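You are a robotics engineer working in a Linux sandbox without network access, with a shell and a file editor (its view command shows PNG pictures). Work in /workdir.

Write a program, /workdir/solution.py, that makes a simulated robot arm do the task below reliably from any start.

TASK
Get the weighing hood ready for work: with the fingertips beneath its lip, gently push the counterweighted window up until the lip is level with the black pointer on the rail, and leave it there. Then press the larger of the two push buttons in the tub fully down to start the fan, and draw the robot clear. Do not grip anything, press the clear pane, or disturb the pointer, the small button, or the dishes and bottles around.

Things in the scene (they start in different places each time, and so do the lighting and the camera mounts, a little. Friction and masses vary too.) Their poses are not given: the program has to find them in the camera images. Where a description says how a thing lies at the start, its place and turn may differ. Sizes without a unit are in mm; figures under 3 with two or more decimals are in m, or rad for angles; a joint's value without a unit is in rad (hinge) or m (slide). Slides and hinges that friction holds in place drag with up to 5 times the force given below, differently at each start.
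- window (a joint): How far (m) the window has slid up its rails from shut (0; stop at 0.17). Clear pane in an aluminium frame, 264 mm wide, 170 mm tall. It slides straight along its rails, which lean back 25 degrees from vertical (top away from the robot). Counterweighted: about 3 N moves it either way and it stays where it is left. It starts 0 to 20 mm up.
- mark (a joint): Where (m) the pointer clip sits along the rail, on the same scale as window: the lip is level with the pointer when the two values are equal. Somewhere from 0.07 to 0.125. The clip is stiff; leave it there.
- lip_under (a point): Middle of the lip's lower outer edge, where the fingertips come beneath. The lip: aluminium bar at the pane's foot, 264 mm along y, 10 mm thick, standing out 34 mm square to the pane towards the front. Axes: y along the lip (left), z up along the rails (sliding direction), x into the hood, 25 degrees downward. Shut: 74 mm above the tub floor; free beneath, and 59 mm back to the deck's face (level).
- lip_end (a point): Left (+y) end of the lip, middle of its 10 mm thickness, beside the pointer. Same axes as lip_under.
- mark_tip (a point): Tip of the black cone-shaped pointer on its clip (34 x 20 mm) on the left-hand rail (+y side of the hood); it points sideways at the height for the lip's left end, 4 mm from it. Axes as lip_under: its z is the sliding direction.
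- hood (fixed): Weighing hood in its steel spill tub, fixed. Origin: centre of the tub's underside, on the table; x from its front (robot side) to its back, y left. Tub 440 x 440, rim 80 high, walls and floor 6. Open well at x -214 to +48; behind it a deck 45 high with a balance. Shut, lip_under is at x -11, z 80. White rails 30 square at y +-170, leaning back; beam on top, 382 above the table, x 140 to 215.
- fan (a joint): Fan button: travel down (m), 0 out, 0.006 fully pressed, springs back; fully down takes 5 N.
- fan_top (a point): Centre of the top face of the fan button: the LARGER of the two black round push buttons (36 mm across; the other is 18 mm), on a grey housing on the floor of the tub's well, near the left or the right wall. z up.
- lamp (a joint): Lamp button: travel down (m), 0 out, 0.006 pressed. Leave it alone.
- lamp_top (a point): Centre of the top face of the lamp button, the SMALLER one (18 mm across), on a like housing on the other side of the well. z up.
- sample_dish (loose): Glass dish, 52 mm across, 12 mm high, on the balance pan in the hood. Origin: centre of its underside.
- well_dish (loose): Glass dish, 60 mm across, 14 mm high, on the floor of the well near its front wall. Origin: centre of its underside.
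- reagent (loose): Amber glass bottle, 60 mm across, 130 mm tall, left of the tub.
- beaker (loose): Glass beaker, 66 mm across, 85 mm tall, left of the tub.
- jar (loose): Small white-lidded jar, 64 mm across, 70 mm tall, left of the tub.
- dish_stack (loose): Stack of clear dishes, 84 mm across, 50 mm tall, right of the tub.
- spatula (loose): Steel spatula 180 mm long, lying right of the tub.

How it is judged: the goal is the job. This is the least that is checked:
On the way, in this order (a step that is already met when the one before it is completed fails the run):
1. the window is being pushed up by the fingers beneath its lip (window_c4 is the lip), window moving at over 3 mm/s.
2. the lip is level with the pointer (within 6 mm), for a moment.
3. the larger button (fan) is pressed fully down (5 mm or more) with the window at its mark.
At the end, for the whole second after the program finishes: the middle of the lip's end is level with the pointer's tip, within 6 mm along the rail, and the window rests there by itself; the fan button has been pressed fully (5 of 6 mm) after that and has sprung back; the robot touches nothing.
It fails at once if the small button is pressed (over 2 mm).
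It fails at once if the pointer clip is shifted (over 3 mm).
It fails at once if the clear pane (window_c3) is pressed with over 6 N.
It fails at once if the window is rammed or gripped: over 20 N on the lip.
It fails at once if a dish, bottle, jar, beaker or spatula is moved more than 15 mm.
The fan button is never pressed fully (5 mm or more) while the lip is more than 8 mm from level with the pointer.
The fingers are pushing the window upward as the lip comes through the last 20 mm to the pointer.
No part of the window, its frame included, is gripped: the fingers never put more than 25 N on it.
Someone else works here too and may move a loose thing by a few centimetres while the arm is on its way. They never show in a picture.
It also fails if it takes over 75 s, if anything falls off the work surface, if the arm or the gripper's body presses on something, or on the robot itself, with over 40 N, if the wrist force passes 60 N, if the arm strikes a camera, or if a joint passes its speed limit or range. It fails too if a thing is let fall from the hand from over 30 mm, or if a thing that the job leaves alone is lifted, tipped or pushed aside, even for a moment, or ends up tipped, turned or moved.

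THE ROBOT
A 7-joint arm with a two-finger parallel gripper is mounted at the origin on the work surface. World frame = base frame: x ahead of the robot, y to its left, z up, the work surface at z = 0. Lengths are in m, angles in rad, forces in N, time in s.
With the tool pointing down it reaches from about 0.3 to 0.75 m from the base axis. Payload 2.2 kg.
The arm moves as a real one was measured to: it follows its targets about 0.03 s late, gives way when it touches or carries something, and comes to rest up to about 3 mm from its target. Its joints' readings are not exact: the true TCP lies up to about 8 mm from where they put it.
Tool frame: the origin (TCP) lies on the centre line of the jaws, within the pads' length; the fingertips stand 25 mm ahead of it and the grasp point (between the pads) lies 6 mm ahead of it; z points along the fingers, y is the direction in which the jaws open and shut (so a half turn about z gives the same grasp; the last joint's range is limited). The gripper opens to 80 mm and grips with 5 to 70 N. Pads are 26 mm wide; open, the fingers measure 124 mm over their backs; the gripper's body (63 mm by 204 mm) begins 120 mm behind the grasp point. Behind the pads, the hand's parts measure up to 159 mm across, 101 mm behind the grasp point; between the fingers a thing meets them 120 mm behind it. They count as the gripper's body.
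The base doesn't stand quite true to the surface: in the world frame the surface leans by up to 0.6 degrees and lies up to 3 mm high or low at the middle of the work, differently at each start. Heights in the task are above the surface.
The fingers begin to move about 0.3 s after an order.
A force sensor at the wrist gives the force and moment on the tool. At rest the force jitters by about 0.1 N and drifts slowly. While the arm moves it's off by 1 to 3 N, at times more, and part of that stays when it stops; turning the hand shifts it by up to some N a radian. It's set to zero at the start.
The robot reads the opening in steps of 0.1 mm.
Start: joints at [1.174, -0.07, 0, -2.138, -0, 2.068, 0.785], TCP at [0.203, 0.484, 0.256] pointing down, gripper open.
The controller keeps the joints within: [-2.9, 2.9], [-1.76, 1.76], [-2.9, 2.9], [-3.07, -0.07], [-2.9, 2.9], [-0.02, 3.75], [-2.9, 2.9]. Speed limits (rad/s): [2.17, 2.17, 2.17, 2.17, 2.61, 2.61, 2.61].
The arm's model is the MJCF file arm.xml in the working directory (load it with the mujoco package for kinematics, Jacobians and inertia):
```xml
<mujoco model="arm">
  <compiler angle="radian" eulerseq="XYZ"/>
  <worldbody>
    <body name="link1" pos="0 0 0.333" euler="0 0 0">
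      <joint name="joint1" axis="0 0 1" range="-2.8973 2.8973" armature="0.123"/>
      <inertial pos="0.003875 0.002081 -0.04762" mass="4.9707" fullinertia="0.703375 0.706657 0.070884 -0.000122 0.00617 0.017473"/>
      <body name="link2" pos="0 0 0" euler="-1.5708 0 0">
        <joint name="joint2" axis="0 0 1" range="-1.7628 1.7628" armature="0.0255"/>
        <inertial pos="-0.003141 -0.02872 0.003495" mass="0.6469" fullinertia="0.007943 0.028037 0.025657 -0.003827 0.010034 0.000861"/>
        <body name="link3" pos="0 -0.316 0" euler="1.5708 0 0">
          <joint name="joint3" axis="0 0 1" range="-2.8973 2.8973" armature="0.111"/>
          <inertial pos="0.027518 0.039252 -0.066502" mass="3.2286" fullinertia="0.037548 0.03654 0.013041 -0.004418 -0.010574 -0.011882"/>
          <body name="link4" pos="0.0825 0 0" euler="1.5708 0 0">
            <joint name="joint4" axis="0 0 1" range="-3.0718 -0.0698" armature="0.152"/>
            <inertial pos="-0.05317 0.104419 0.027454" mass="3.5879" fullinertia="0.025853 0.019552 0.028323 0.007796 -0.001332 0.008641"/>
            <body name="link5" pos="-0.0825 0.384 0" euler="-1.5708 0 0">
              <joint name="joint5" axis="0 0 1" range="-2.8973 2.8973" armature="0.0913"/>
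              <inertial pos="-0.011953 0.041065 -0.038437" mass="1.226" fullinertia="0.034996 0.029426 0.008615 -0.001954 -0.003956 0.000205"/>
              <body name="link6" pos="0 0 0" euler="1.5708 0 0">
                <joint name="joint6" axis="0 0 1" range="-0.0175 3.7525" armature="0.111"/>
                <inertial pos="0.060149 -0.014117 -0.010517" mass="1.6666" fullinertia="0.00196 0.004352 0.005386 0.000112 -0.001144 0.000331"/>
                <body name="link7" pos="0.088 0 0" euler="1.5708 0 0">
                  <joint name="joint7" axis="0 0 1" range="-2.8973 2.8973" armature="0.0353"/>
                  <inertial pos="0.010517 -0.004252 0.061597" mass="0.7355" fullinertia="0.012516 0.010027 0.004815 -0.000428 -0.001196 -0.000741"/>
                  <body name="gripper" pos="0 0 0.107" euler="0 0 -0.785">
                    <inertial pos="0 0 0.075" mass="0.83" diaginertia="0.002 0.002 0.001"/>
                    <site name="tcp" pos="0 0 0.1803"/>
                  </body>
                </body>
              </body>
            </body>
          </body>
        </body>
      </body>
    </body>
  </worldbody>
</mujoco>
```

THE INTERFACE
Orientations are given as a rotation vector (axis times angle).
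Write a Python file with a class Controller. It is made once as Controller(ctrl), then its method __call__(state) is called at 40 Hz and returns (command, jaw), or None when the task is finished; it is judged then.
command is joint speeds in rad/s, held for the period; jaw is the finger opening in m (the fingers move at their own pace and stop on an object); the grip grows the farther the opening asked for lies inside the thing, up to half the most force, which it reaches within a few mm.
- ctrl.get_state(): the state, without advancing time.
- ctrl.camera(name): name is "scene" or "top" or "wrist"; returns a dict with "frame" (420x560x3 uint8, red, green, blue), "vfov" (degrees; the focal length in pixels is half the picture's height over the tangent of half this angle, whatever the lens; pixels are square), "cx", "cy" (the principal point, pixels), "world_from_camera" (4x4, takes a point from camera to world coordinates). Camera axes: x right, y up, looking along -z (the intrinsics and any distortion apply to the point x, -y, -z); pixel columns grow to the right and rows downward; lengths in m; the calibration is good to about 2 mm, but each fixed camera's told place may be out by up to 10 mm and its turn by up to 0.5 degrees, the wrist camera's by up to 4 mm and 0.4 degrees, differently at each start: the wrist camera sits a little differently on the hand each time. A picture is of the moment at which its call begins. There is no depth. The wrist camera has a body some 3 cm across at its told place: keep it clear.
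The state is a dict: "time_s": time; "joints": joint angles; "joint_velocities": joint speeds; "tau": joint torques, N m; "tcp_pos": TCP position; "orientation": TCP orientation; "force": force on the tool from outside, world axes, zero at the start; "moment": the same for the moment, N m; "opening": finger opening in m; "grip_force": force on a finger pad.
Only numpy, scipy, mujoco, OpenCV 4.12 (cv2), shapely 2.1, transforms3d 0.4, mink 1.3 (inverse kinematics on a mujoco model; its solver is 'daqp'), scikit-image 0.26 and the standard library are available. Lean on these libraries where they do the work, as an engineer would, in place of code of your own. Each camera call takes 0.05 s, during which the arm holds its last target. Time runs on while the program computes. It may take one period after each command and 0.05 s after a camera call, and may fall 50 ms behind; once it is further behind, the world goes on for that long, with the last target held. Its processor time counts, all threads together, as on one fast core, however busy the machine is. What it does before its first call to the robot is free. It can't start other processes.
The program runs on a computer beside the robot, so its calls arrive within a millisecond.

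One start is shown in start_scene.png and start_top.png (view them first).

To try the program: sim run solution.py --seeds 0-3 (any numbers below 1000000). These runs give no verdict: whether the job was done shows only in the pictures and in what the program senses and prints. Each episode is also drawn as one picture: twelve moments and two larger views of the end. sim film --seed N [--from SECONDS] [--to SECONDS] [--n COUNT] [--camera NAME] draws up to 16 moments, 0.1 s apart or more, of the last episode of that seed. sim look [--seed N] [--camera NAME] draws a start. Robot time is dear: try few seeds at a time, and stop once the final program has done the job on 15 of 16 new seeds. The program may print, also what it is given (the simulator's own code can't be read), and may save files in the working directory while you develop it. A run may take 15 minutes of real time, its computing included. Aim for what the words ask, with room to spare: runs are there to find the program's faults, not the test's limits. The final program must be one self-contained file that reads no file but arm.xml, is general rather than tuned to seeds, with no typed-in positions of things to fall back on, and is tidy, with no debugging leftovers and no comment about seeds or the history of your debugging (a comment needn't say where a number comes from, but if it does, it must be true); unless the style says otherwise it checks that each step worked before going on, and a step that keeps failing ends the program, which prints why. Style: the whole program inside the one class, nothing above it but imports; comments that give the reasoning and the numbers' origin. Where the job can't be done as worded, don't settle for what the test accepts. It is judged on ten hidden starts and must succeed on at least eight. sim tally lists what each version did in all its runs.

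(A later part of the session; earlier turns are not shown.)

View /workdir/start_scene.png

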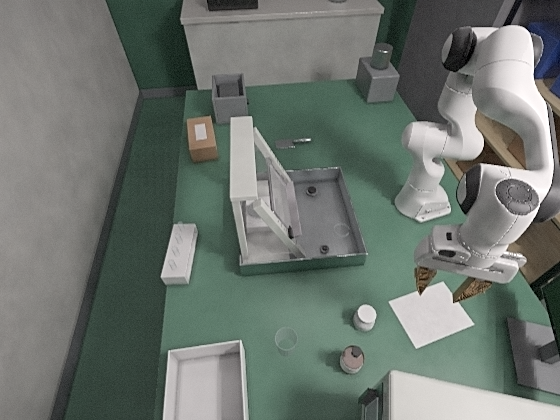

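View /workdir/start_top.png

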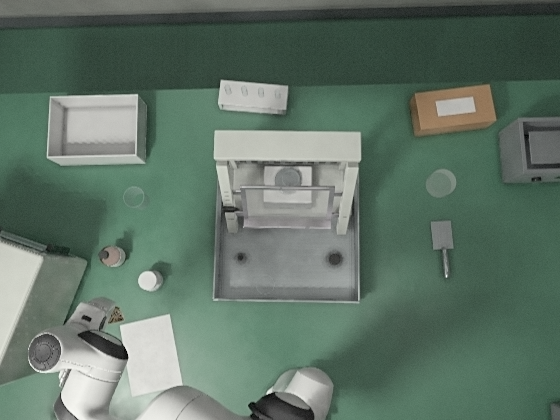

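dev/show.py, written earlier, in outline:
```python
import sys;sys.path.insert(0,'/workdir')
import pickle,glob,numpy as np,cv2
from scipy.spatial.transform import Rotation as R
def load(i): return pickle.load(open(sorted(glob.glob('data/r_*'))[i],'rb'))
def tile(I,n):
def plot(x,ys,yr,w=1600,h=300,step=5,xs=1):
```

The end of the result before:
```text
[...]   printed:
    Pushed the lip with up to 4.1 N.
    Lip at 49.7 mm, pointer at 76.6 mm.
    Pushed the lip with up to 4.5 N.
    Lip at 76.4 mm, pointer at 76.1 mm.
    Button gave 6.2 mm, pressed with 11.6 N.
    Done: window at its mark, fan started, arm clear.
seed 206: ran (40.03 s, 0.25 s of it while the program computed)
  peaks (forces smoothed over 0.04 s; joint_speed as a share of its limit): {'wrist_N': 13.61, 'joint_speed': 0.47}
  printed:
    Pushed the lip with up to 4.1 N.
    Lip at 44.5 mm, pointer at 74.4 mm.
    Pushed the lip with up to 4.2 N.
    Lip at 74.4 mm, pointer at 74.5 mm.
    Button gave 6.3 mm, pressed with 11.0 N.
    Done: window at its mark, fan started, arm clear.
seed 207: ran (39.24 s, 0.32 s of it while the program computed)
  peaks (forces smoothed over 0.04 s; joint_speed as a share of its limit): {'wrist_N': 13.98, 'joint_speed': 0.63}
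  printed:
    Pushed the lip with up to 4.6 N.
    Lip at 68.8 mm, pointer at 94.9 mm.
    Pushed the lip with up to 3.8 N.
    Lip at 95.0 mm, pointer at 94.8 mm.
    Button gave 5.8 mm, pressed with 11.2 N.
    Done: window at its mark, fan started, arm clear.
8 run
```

```bash
cd /workdir; sim run solution.py --seeds 208-215 | grep -v drawn; ls pics | grep '_2[01][0-9].png'
```

```text
seed 208: ran (40.31 s, 0.96 s of it while the program computed)
  peaks (forces smoothed over 0.04 s; joint_speed as a share of its limit): {'wrist_N': 14.38, 'joint_speed': 0.54}
  printed:
    Pushed the lip with up to 4.2 N.
    Lip at 83.7 mm, pointer at 112.3 mm.
    Pushed the lip with up to 4.7 N.
    Lip at 112.6 mm, pointer at 112.3 mm.
    Button gave 6.2 mm, pressed with 11.7 N.
    Done: window at its mark, fan started, arm clear.
seed 209: ran (43.04 s, 0.57 s of it while the program computed)
  peaks (forces smoothed over 0.04 s; joint_speed as a share of its limit): {'wrist_N': 14.36, 'joint_speed': 0.5}
  printed:
    Pushed the lip with up to 4.4 N.
    Lip at 80.8 mm, pointer at 110.1 mm.
    Pushed the lip with up to 4.0 N.
    Lip at 110.3 mm, pointer at 110.3 mm.
    Button gave 6.0 mm, pressed with 11.4 N.
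    Done: window at its mark, fan started, arm clear.
seed 210: ran (40.02 s, 0.89 s of it while the program computed)
  peaks (forces smoothed over 0.04 s; joint_speed as a share of its limit): {'wrist_N': 13.75, 'joint_speed': 0.64}
  printed:
    Pushed the lip with up to 3.9 N.
    Lip at 71.0 mm, pointer at 102.8 mm.
    Pushed the lip with up to 4.0 N.
    Lip at 102.8 mm, pointer at 100.4 mm.
    Button gave 5.3 mm, pressed with 11.4 N.
    Done: window at its mark, fan started, arm clear.
seed 211: ran (42.94 s, 0.82 s of it while the program computed)
  peaks (forces smoothed over 0.04 s; joint_speed as a share of its limit): {'wrist_N': 13.95, 'joint_speed': 0.56}
  printed:
    Pushed the lip with up to 4.3 N.
    Lip at 95.4 mm, pointer at 124.8 mm.
    Pushed the lip with up to 4.4 N.
    Lip at 125.1 mm, pointer at 125.0 mm.
    Button gave 5.5 mm, pressed with 11.3 N.
    Done: window at its mark, fan started, arm clear.
seed 212: ran (40.27 s, 0.52 s of it while the program computed)
  peaks (forces smoothed over 0.04 s; joint_speed as a share of its limit): {'wrist_N': 13.65, 'joint_speed': 0.47}
  printed:
    Pushed the lip with up to 4.1 N.
    Lip at 37.6 mm, pointer at 75.6 mm.
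    Pushed the lip with up to 4.2 N.
    Lip at 75.9 mm, pointer at 74.8 mm.
    Button gave 5.5 mm, pressed with 11.2 N.
    Done: window at its mark, fan started, arm clear.
seed 213: ran (41.97 s, 0.29 s of it while the program computed)
  peaks (forces smoothed over 0.04 s; joint_speed as a share of its limit): {'wrist_N': 14.0, 'joint_speed': 0.51}
  printed:
    Pushed the lip with up to 4.1 N.
    Lip at 83.5 mm, pointer at 114.4 mm.
    Pushed the lip with up to 4.3 N.
    Lip at 114.5 mm, pointer at 114.4 mm.
    Button gave 5.2 mm, pressed with 11.5 N.
    Done: window at its mark, fan started, arm clear.
seed 214: ran (43.44 s, 0.44 s of it while the program computed)
  peaks (forces smoothed over 0.04 s; joint_speed as a share of its limit): {'wrist_N': 14.27, 'joint_speed': 0.55}
  printed:
    Pushed the lip with up to 4.3 N.
    Lip at 83.6 mm, pointer at 114.1 mm.
    Pushed the lip with up to 4.1 N.
    Lip at 114.1 mm, pointer at 113.4 mm.
    Button gave 5.6 mm, pressed with 11.3 N.
    Done: window at its mark, fan started, arm clear.
seed 215: ran (41.09 s, 0.42 s of it while the program computed)
  peaks (forces smoothed over 0.04 s; joint_speed as a share of its limit): {'wrist_N': 14.42, 'joint_speed': 0.46}
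  printed:
    Pushed the lip with up to 4.1 N.
    Lip at 41.6 mm, pointer at 73.5 mm.
    Pushed the lip with up to 4.0 N.
    Lip at 73.9 mm, pointer at 73.5 mm.
    Button gave 5.0 mm, pressed with 11.1 N.
    Done: window at its mark, fan started, arm clear.
8 run
film_28_200.png
film_28_201.png
film_28_202.png
film_28_203.png
film_28_204.png
film_28_205.png
film_28_206.png
film_28_207.png
film_36_208.png
film_36_209.png
film_36_210.png
film_36_211.png
film_36_212.png
film_36_213.png
film_36_214.png
film_36_215.png
```

```bash
cd /workdir; cat > dev/films.sh <<'E'
for p in 200:41.29 201:40.87 202:41.48 203:39.69 204:40.69 205:42.09 206:40.03 207:39.24 208:40.31 209:43.04 210:40.02 211:42.94 212:40.27 213:41.97 214:43.44 215:41.09; do
s=${p%:*}; T=${p#*:}
sim film --seed $s --from $(python -c "print($T-15.5)") --to $(python -c "print($T-5.0)") --n 8 --camera wrist
done
E
bash dev/films.sh > films.txt; head -3 films.txt; sim film --seed 210 --from 4 --to 26.5 --n 16 --camera wrist; python -c "
import cv2;print(cv2.imread(open('films.txt').readline().split()[-1]).shape)"
```

```text
picture: /workdir/pics/part_1_200.png
picture: /workdir/pics/part_2_201.png
picture: /workdir/pics/part_3_202.png
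picture: /workdir/pics/part_17_210.png
(900, 1200, 3)
```

View /workdir/pics/part_17_210.png

View /workdir/pics/part_1_200.png

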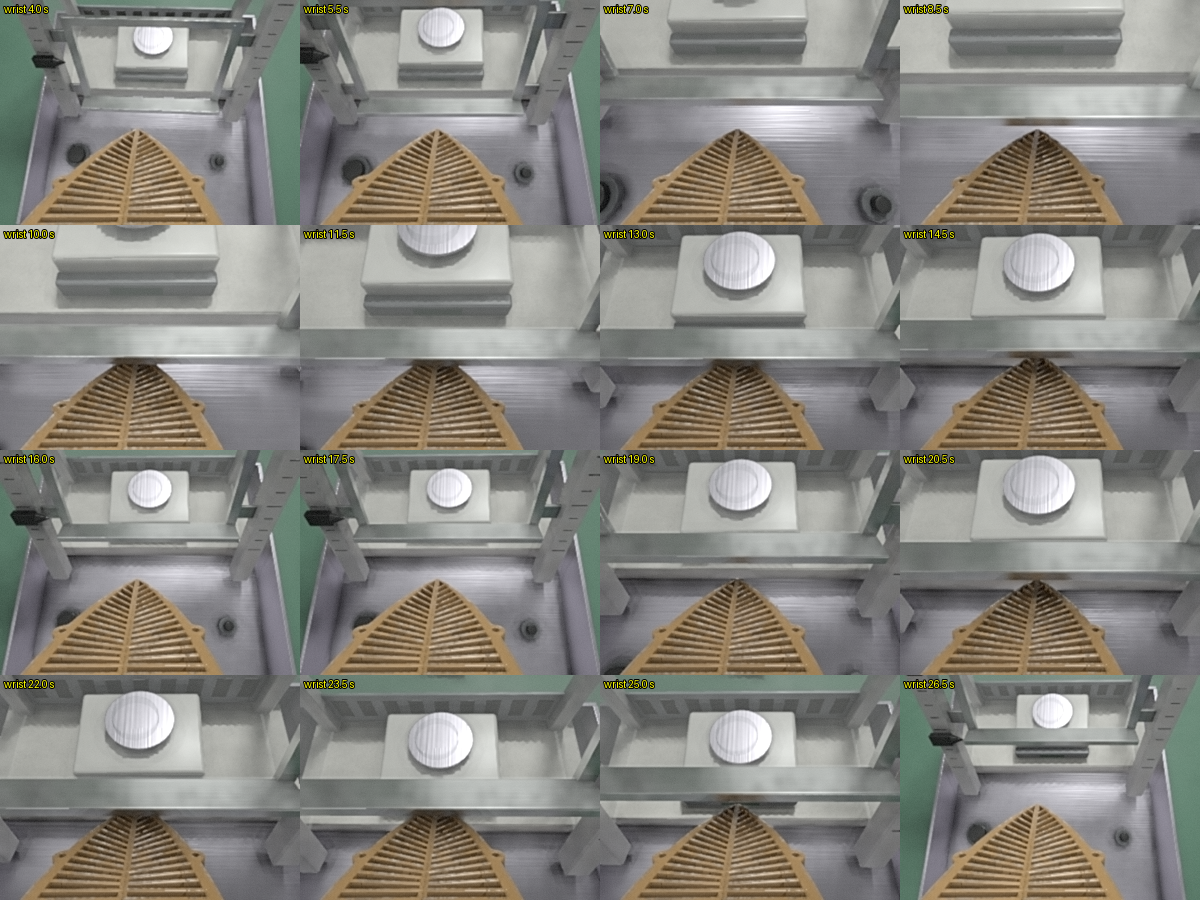

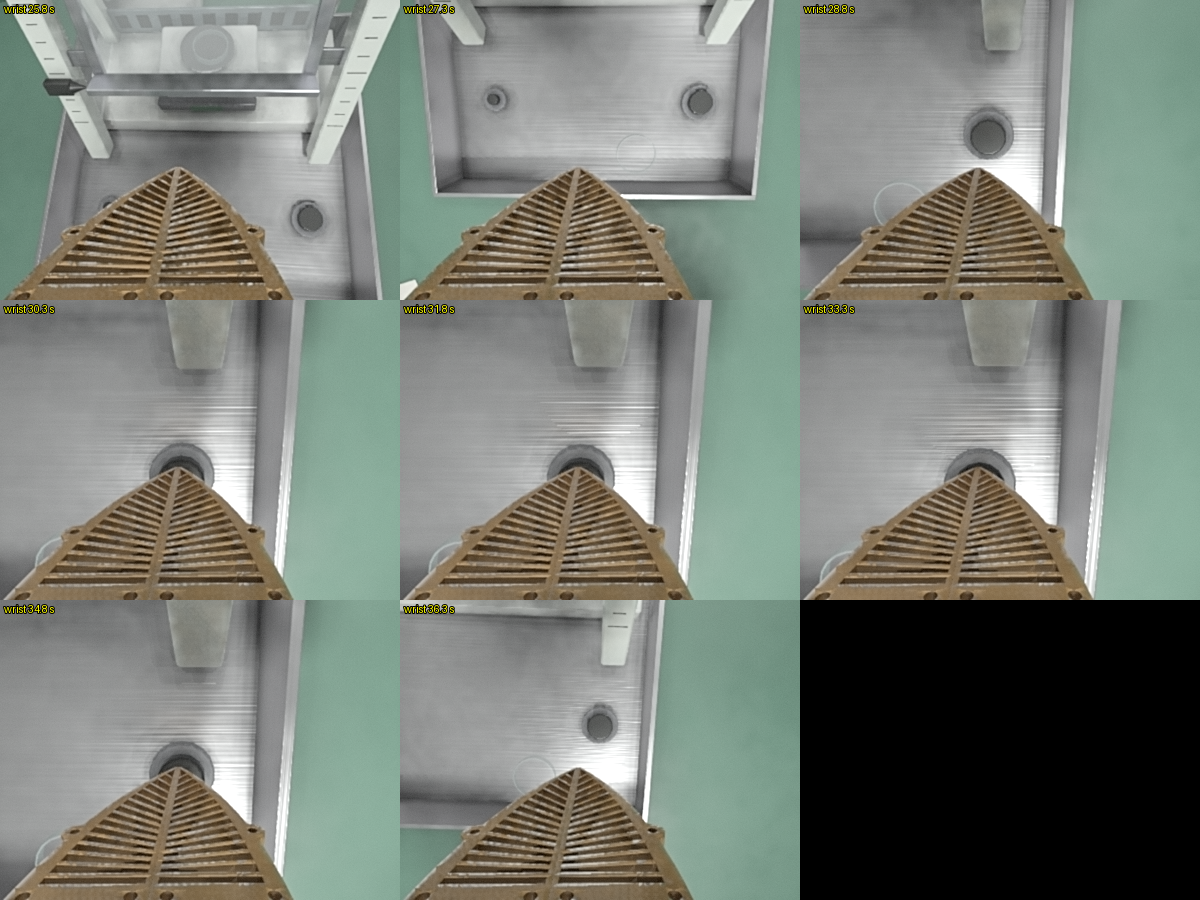

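```bash
cd /workdir; sim film --seed 210 --from 17.3 --to 26.4 --n 2 --camera wrist > f210.txt; python - <<'E'
import cv2,numpy as np,glob,sys
sys.path.insert(0,'dev');from show import tile
T=[];E=[]
for s,l in zip(range(200,216),open('films.txt')):
    im=cv2.imread(l.split()[-1]);a=im[:150,:200];b=cv2.resize(im[:300,400:800],(200,150),interpolation=cv2.INTER_AREA)
    a2=cv2.resize(im[20:140,0:160],(200,150),interpolation=cv2.INTER_CUBIC)
    p=cv2.resize(im[300:600,400:800],(200,150),interpolation=cv2.INTER_AREA)
    r=np.hstack([a2,p]);cv2.putText(r,str(s),(205,145),0,.6,(0,255,255),2)
    f=cv2.imread(glob.glob(f'pics/film_*_{s}.png')[0]);top=cv2.resize(f[740:1040,660:1120],(400,260),interpolation=cv2.INTER_AREA)
    T.append(np.vstack([r,top]))
    E.append(np.hstack([f[40:225,70:270],f[490:675,970:1170]]))
cv2.imwrite('m.png',tile(T,4));cv2.imwrite('m2.png',tile(E,4))
E
cp $(awk '{print $2}' f210.txt) m3.png
```

View /workdir/m.png

View /workdir/m2.png

View /workdir/m3.png

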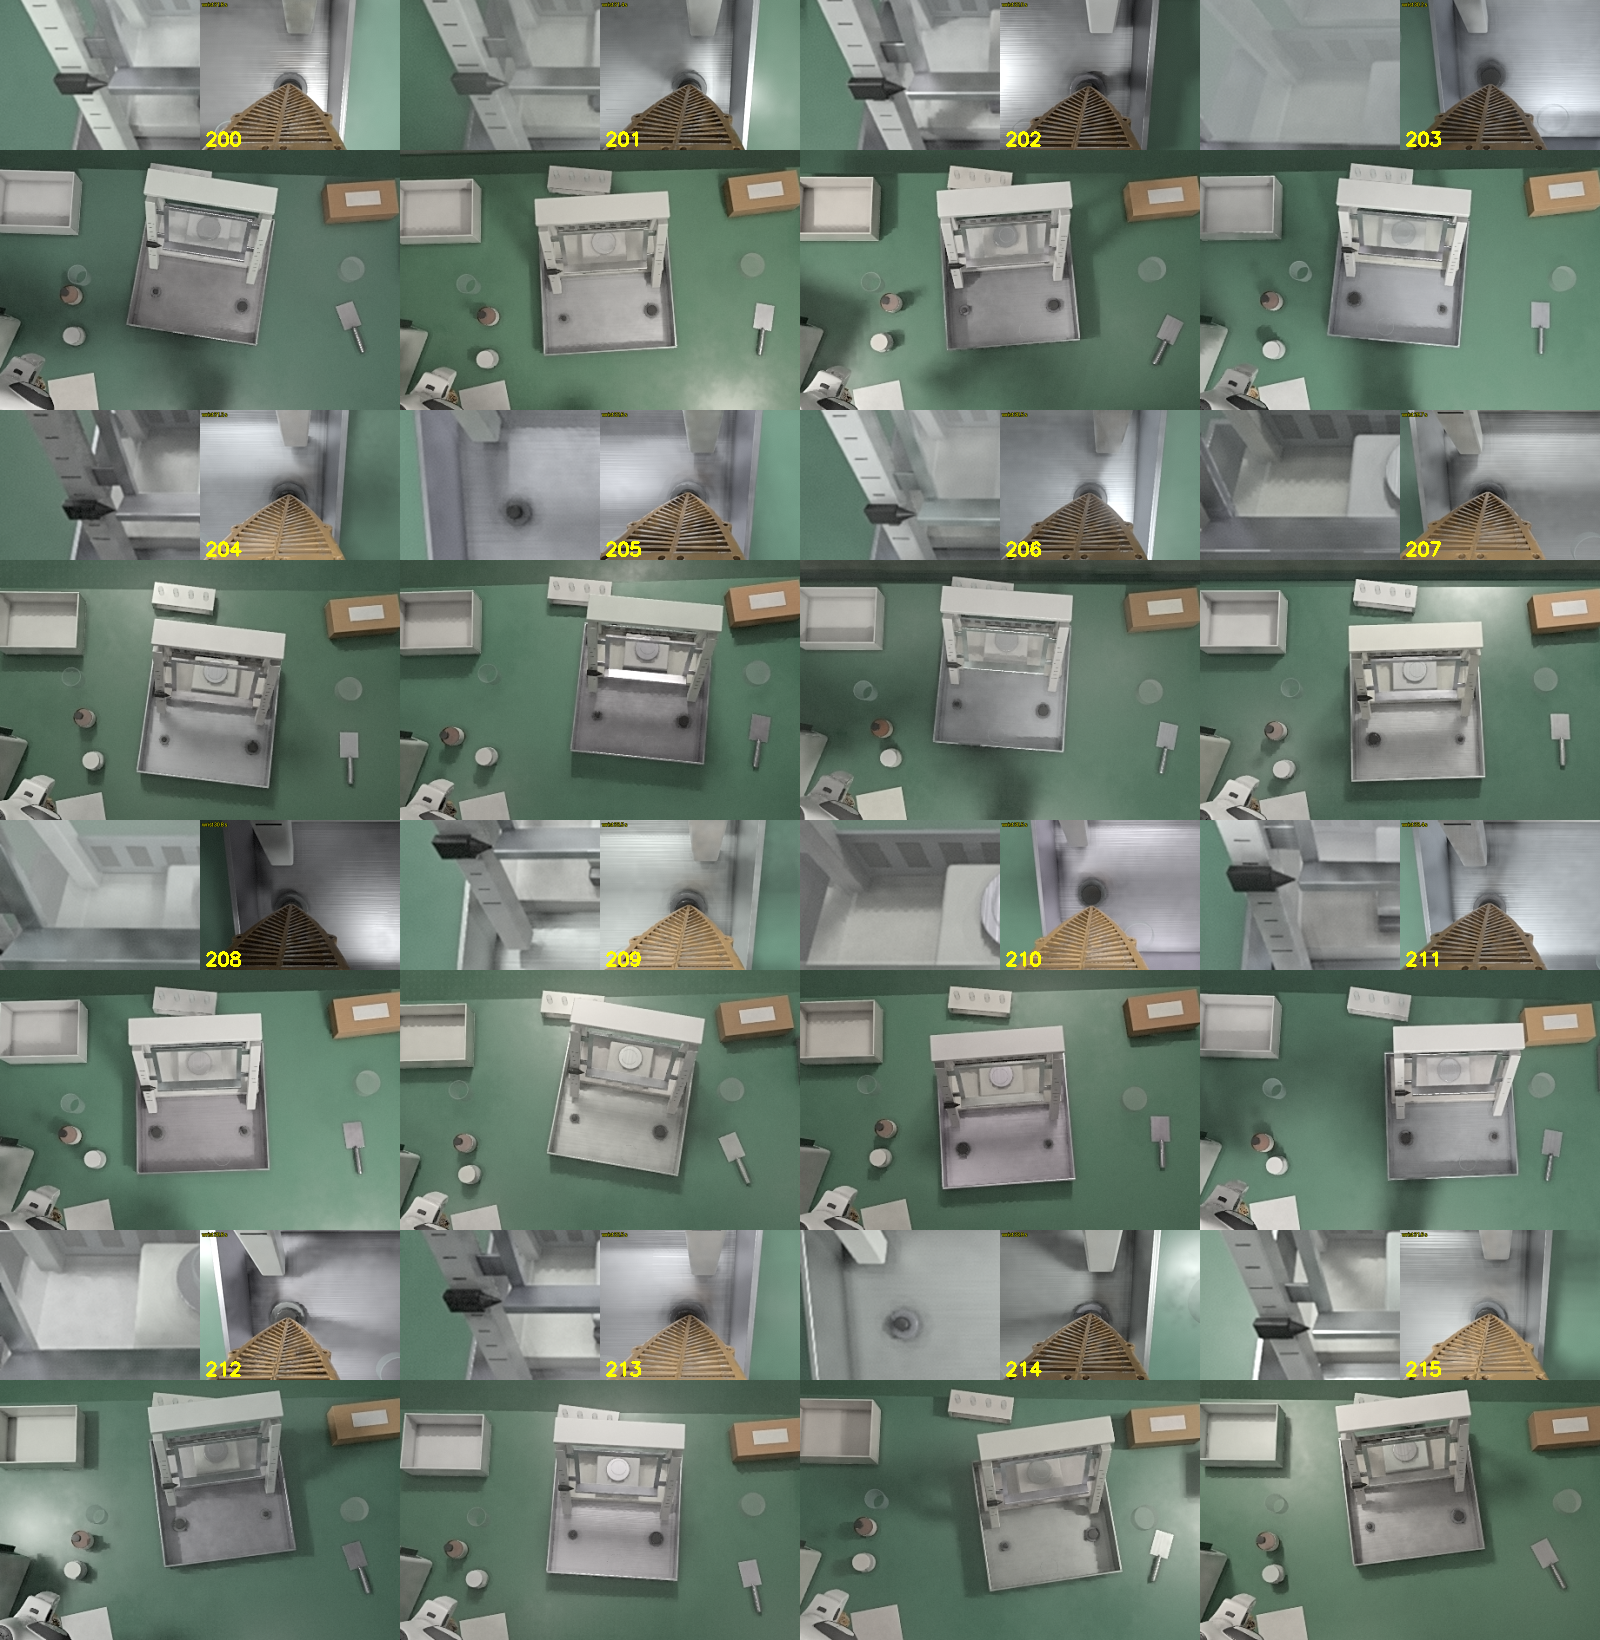

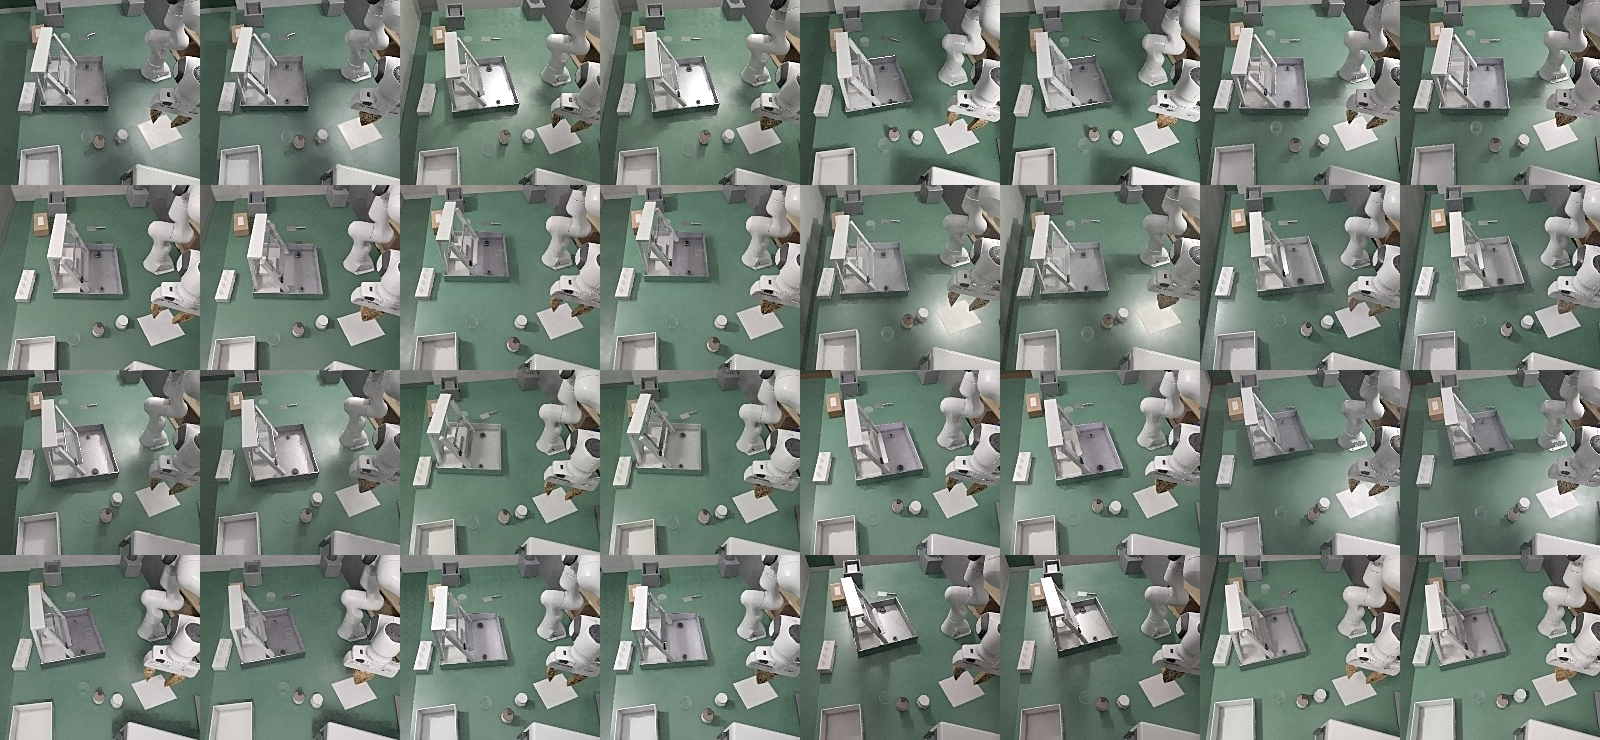

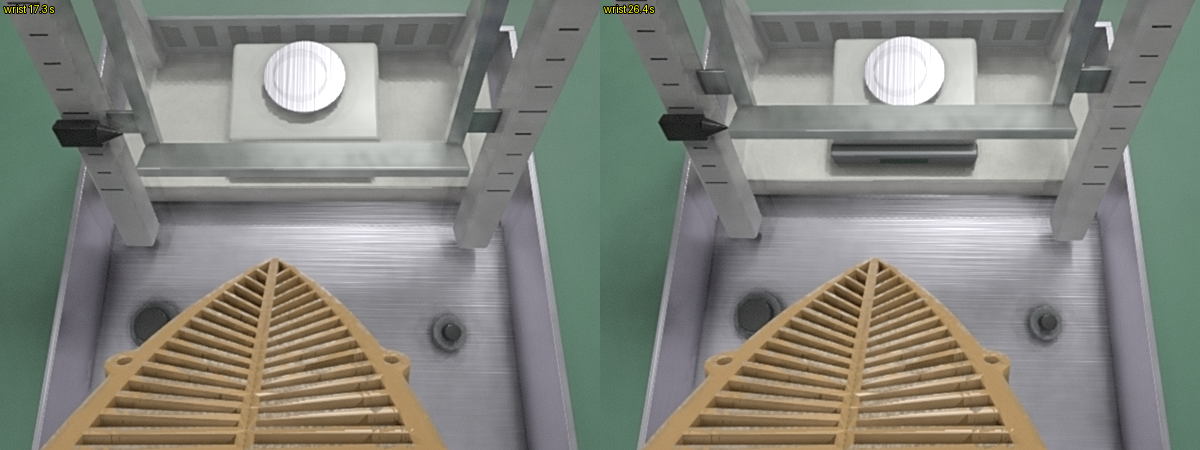

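```bash
cd /workdir; sim tally; sed -n 1,215p solution.py; grep -n -i "seed\|debug\|open(" solution.py; rm -f m.png m2.png m3.png wrist.png scene.png films.txt f210.txt
```

```text
version 1, dev/p0.py: 2 runs, on seeds 0-1; peak wrist force 0 N, highest fall 0 mm, largest shift of a thing to be left alone 0 mm
version 2, dev/p1.py: 1 runs, on seeds 0; peak wrist force 4 N, highest fall 0 mm, largest shift of a thing to be left alone 0 mm
version 3, dev/try.py: 1 runs, on seeds 1; peak wrist force 18 N, highest fall 0 mm, largest shift of a thing to be left alone 0 mm
version 4, dev/try.py: 4 runs, on seeds 2-5; peak wrist force 14 N, highest fall 0 mm, largest shift of a thing to be left alone 0 mm
version 5, solution.py: 10 runs, on seeds 100-109; peak wrist force 15 N, highest fall 0 mm, largest shift of a thing to be left alone 0 mm
version 6, dev/try.py: 1 runs, on seeds 108; peak wrist force 4 N, highest fall 0 mm, largest shift of a thing to be left alone 0 mm
version 7, dev/try.py: 1 runs, on seeds 108; peak wrist force 15 N, highest fall 0 mm, largest shift of a thing to be left alone 0 mm
version 8, solution.py as it stands: 16 runs, on seeds 200-215; peak wrist force 14 N, highest fall 0 mm, largest shift of a thing to be left alone 0 mm
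import cv2
import mink
import mujoco
import numpy as np
from scipy.ndimage import label, median_filter
from scipy.optimize import least_squares, minimize
from scipy.spatial.transform import Rotation


class Controller:
    """Raises the hood's window to its pointer, presses the fan button and draws back.

    The top camera finds the hood roughly. The wrist camera then fixes it from the scale printed on
    the two rails, and reads the lip and the pointer against that same scale, so that errors of the
    camera's mount and of the joints drop out of the gap between them. The jaws stay shut and empty.

    Frames: "hood" is the task's. "rails" has its origin at lip_under with the window shut, and the
    lip's axes (x into the hood, y left, z up the rails), so a z in it is a window or mark value.
    An "aim" is (x, y, z, pitch, turn) of the fingertips in the world; see aimed().
    The steps are generators that yield one command of joint speeds per period.
    """

    # From the task's description.
    DT = 0.025
    LEAN = np.radians(25)
    LIP_SHUT = np.array([-0.011, 0.0, 0.080])
    LIP_THICK = 0.010
    RAIL_Y = 0.170
    FAN_RADIUS, LAMP_RADIUS = 0.018, 0.009
    TIP = 0.025   # fingertips ahead of the TCP
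    PAD = 0.013   # half the fingers' width

    # The hood's build, measured in wrist pictures (the buttons' height also by touch).
    RAIL_X = 0.017                        # rails frame: the rails' front faces
    POINTER_X = 0.011                     # rails frame: the pointer's axis
    LIP_BACK_X = 0.030                    # rails frame: where the lip's top meets the pane
    TICKS = 0.040 + 0.020 * np.arange(9)  # rails frame: the scale's ticks, every fourth one long
    BUTTON_Z, HOUSING_Z = 0.031, 0.021    # hood frame: tops of the buttons and of their housings
    BRIM = 0.0075                         # a housing's radius less its button's

    # About the flattest the fingers can point at a near hood's lip within joint 6's range.
    PUSH_PITCH = np.radians(55)

    class Failure(Exception):
        """A step did not work; the message says why."""

    def __init__(self, ctrl):
        self.ctrl = ctrl
        model = mujoco.MjModel.from_xml_path("arm.xml")
        self.plan = mink.Configuration(model)
        # Place outweighs orientation, so at a joint limit the hand steepens and the tips stay on course.
        self.reach = mink.FrameTask("tcp", "site", position_cost=1.0, orientation_cost=0.03)
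        # Joints 3 and 5 stay at zero, which keeps the arm in one vertical plane.
        self.planar = mink.PostureTask(model, cost=[0, 0, 1, 0, 1, 0, 0])
        self.planar.set_target(np.zeros(7))
        # Well inside the joints' ranges and their 2.17 rad/s, to leave room for the servo's share.
        self.limits = [mink.ConfigurationLimit(model, min_distance_from_limits=0.05),
                       mink.VelocityLimit(model, {f"joint{i}": 1.4 for i in range(1, 8)})]
        self.state = self.aim = self.due = self.rails = None
        self.steps = self.job()

    def __call__(self, state):
        self.state = state
        try:
            return next(self.steps), 0.0
        except StopIteration:
            print("Done: window at its mark, fan started, arm clear.")
        except self.Failure as why:
            print(f"Stopped: {why}.")
        return None

    # ------------------------------------------------------------------ the job

    def job(self):
        self.plan.update(self.state["joints"])
        self.due = self.plan.q
        tips = self.tips()
        self.aim = home = np.r_[tips[:3, 3], np.pi / 2, np.arctan2(tips[1, 0], tips[0, 0])]
        hood = yield from self.look("top", [home] * 3, self.find_hood)
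        self.rails = hood @ self.pose(self.LIP_SHUT, self.LEAN)
        yield from self.raise_window()
        yield from self.start_fan()
        yield from self.move(home)
        if np.linalg.norm(self.tips()[:3, 3] - home[:3]) > 0.03:
            raise self.Failure("the arm did not get back to where it started")

    def look(self, camera, aims, find):
        """Returns find(picture) for the first of the aims from which it succeeds."""
        for aim in aims:
            yield from self.move(aim)
            yield from self.hold(0.4)
            try:
                return find(self.ctrl.camera(camera))
            except self.Failure as why:
                print(f"Looking again: {why}.")
                last = why
        raise last

    def raise_window(self):
        """Lifts in two strokes, as the window can't be pulled back from beneath.

        The first stops 30 mm short. Looking at where it left the lip gives the offset between where
        the joints put the fingers and where they are, so the second can take the lip through the
        last 20 mm in one push and stop on the pointer. A third is spare.
        """
        lip, mark = yield from self.read_window(0.010, 0.020)   # it starts 0 to 20 mm up
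        offset = 0.0
        for short in (0.030, 0.0, 0.0):
            reached = yield from self.push_lip(lip + offset, mark - short + offset)
            lip, mark = yield from self.read_window(reached - offset, 0.014)
            offset = reached - lip
            print(f"Lip at {lip * 1e3:.1f} mm, pointer at {mark * 1e3:.1f} mm.")
            # 6 mm are allowed, and a reading is good to about 1 mm.
            if lip > mark + 0.0045:
                raise self.Failure("the lip has gone past the pointer")
            if lip > mark - 0.0025:
                return
        raise self.Failure("the lip still stands short of the pointer")

    def read_window(self, expected, slack):
        """Stands back and returns the window's value, sought near the expected one, and the mark's."""
        def read(picture):
            rails = self.fit_rails(picture, self.rails)
            values = self.find_lip(picture, rails, expected, slack), self.find_pointer(picture, rails)
            self.rails = rails
            return values

        # From 170 mm back both rails are in the picture, and the lip is above the fingers in it.
        # The camera sits 15 mm right of the fingers. Other pitches move reflections elsewhere.
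        aims = [self.hand([-0.005, 0.015, 0.135], np.radians(pitch), [0, 0, -back])
                for pitch, back in ((60, 0.170), (66, 0.190), (56, 0.200))]
        return (yield from self.look("wrist", aims, read))

    def push_lip(self, start, goal):
        """Slips the fingertips under the middle of the lip, lifts it from start to goal and backs out.

        Returns the window value that the joints' readings gave at the end of the push.
        """
        inside, outside = 0.028, -0.030   # fingertips beyond the lip's edge, along the fingers

        def under(height, depth, give=0.0):
            """The aim at which the fingers' upper face meets the lip's edge at this window value."""
            edge = self.LIP_SHUT + self.pose(tilt=self.LEAN)[:3, :3] @ [give, 0, height]
            return self.hand(edge, self.PUSH_PITCH, [-self.PAD, 0, depth])

        def lifted():
            """The window value at which the lip's edge lies on the fingers' upper face now."""
            tips = np.linalg.inv(self.rails) @ self.tips()
            return (self.PAD + tips[:3, 3] @ tips[:3, 0]) / tips[2, 0]

        def load():
            return (self.state["force"] - zero) @ self.rails[:3, :3]

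        # 16 mm below the lip covers the camera mount's 4 mm and the joints' 8 mm.
        height = start - 0.016
        yield from self.move(under(height, outside))
        yield from self.hold(0.3)
        zero = self.state["force"]
        if (yield from self.move(under(height, inside), 0.06, stop=lambda: np.linalg.norm(load()) > 5)):
            yield from self.move(under(height, outside), 0.06)
            raise self.Failure("the fingers met something on their way under the lip")
        yield from self.hold(0.3)

        zero, give, peak = self.state["force"], 0.0, 0.0
        deadline = self.state["time_s"] + 3 + (goal - height) / 0.007
        while lifted() < goal and self.state["time_s"] < deadline:
            # Slow to meet the lip and to stop, and slower as the load nears the 20 N allowed
            # (the window may drag with 15 N).
            pace = 0.010 if height < start + 0.008 else np.clip(2 * (goal - lifted()), 0.006, 0.025)
            push = np.linalg.norm(load())
            peak = max(peak, push)
            height += min(pace, 0.003 * (19 - push)) * self.DT
            # Friction lets the fingers press on the lip across the rails too, which only adds to
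            # its load: yield that way by 1 mm per N, slowly enough not to ring.
            give += 1.5 * (0.001 * load()[0] - give) * self.DT
            yield self.follow(under(height, inside, give))
        reached = lifted()
        print(f"Pushed the lip with up to {peak:.1f} N.")

        # Down first, so that the fingers don't drag the lip as they leave.
        yield from self.move(under(reached - 0.012, inside, give), 0.05)
        yield from self.move(under(reached - 0.012, outside), 0.12)
        if reached < goal:
            raise self.Failure("the window does not slide under a gentle push")
        return reached

    def start_fan(self):
        # From here the camera has the whole well in view, clear of the fingers.
        aims = [self.hand([-0.150, 0, z], np.radians(pitch))
                for z, pitch in ((0.270, 85), (0.290, 90), (0.250, 80))]
        place = yield from self.look("wrist", aims, self.choose_fan)
        for _ in range(2):
            # A close look lessens the error that the camera's turn causes, and confirms the size.
            aims = [self.hand([place[0] + dx, place[1] + dy, 0.120], np.pi / 2)
                    for dx, dy in ((-0.020, 0), (-0.045, 0.015), (-0.030, -0.015))]
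            place = yield from self.look("wrist", aims, lambda picture: self.confirm_fan(picture, place))
            if (yield from self.press(place)):
                # Straight up until the fingertips are above the rim and the 130 mm bottle.
                yield from self.move(self.hand([*place, 0.230], np.pi / 2))
                return
        raise self.Failure("the fan button did not go down to its stop")

    def press(self, place):
        """Presses straight down and lets go; says whether it felt a button's stroke and then its stop."""
        top = self.BUTTON_Z + 0.015
        yield from self.move(self.hand([*place, top], np.pi / 2), 0.12)
        yield from self.hold(0.4)
        zero, felt = self.state["force"][2], []
        for z in np.arange(top, self.BUTTON_Z - 0.022, -0.008 * self.DT):
            yield self.follow(self.hand([*place, z], np.pi / 2))
            felt.append((self.tips()[2, 3], self.state["force"][2] - zero))
            if felt[-1][1] > 11:   # the spring's 5 N, the sensor's 3 N and as much to spare
                break
        yield from self.hold(0.1)
        yield from self.move(self.hand([*place, top], np.pi / 2), 0.04)
```

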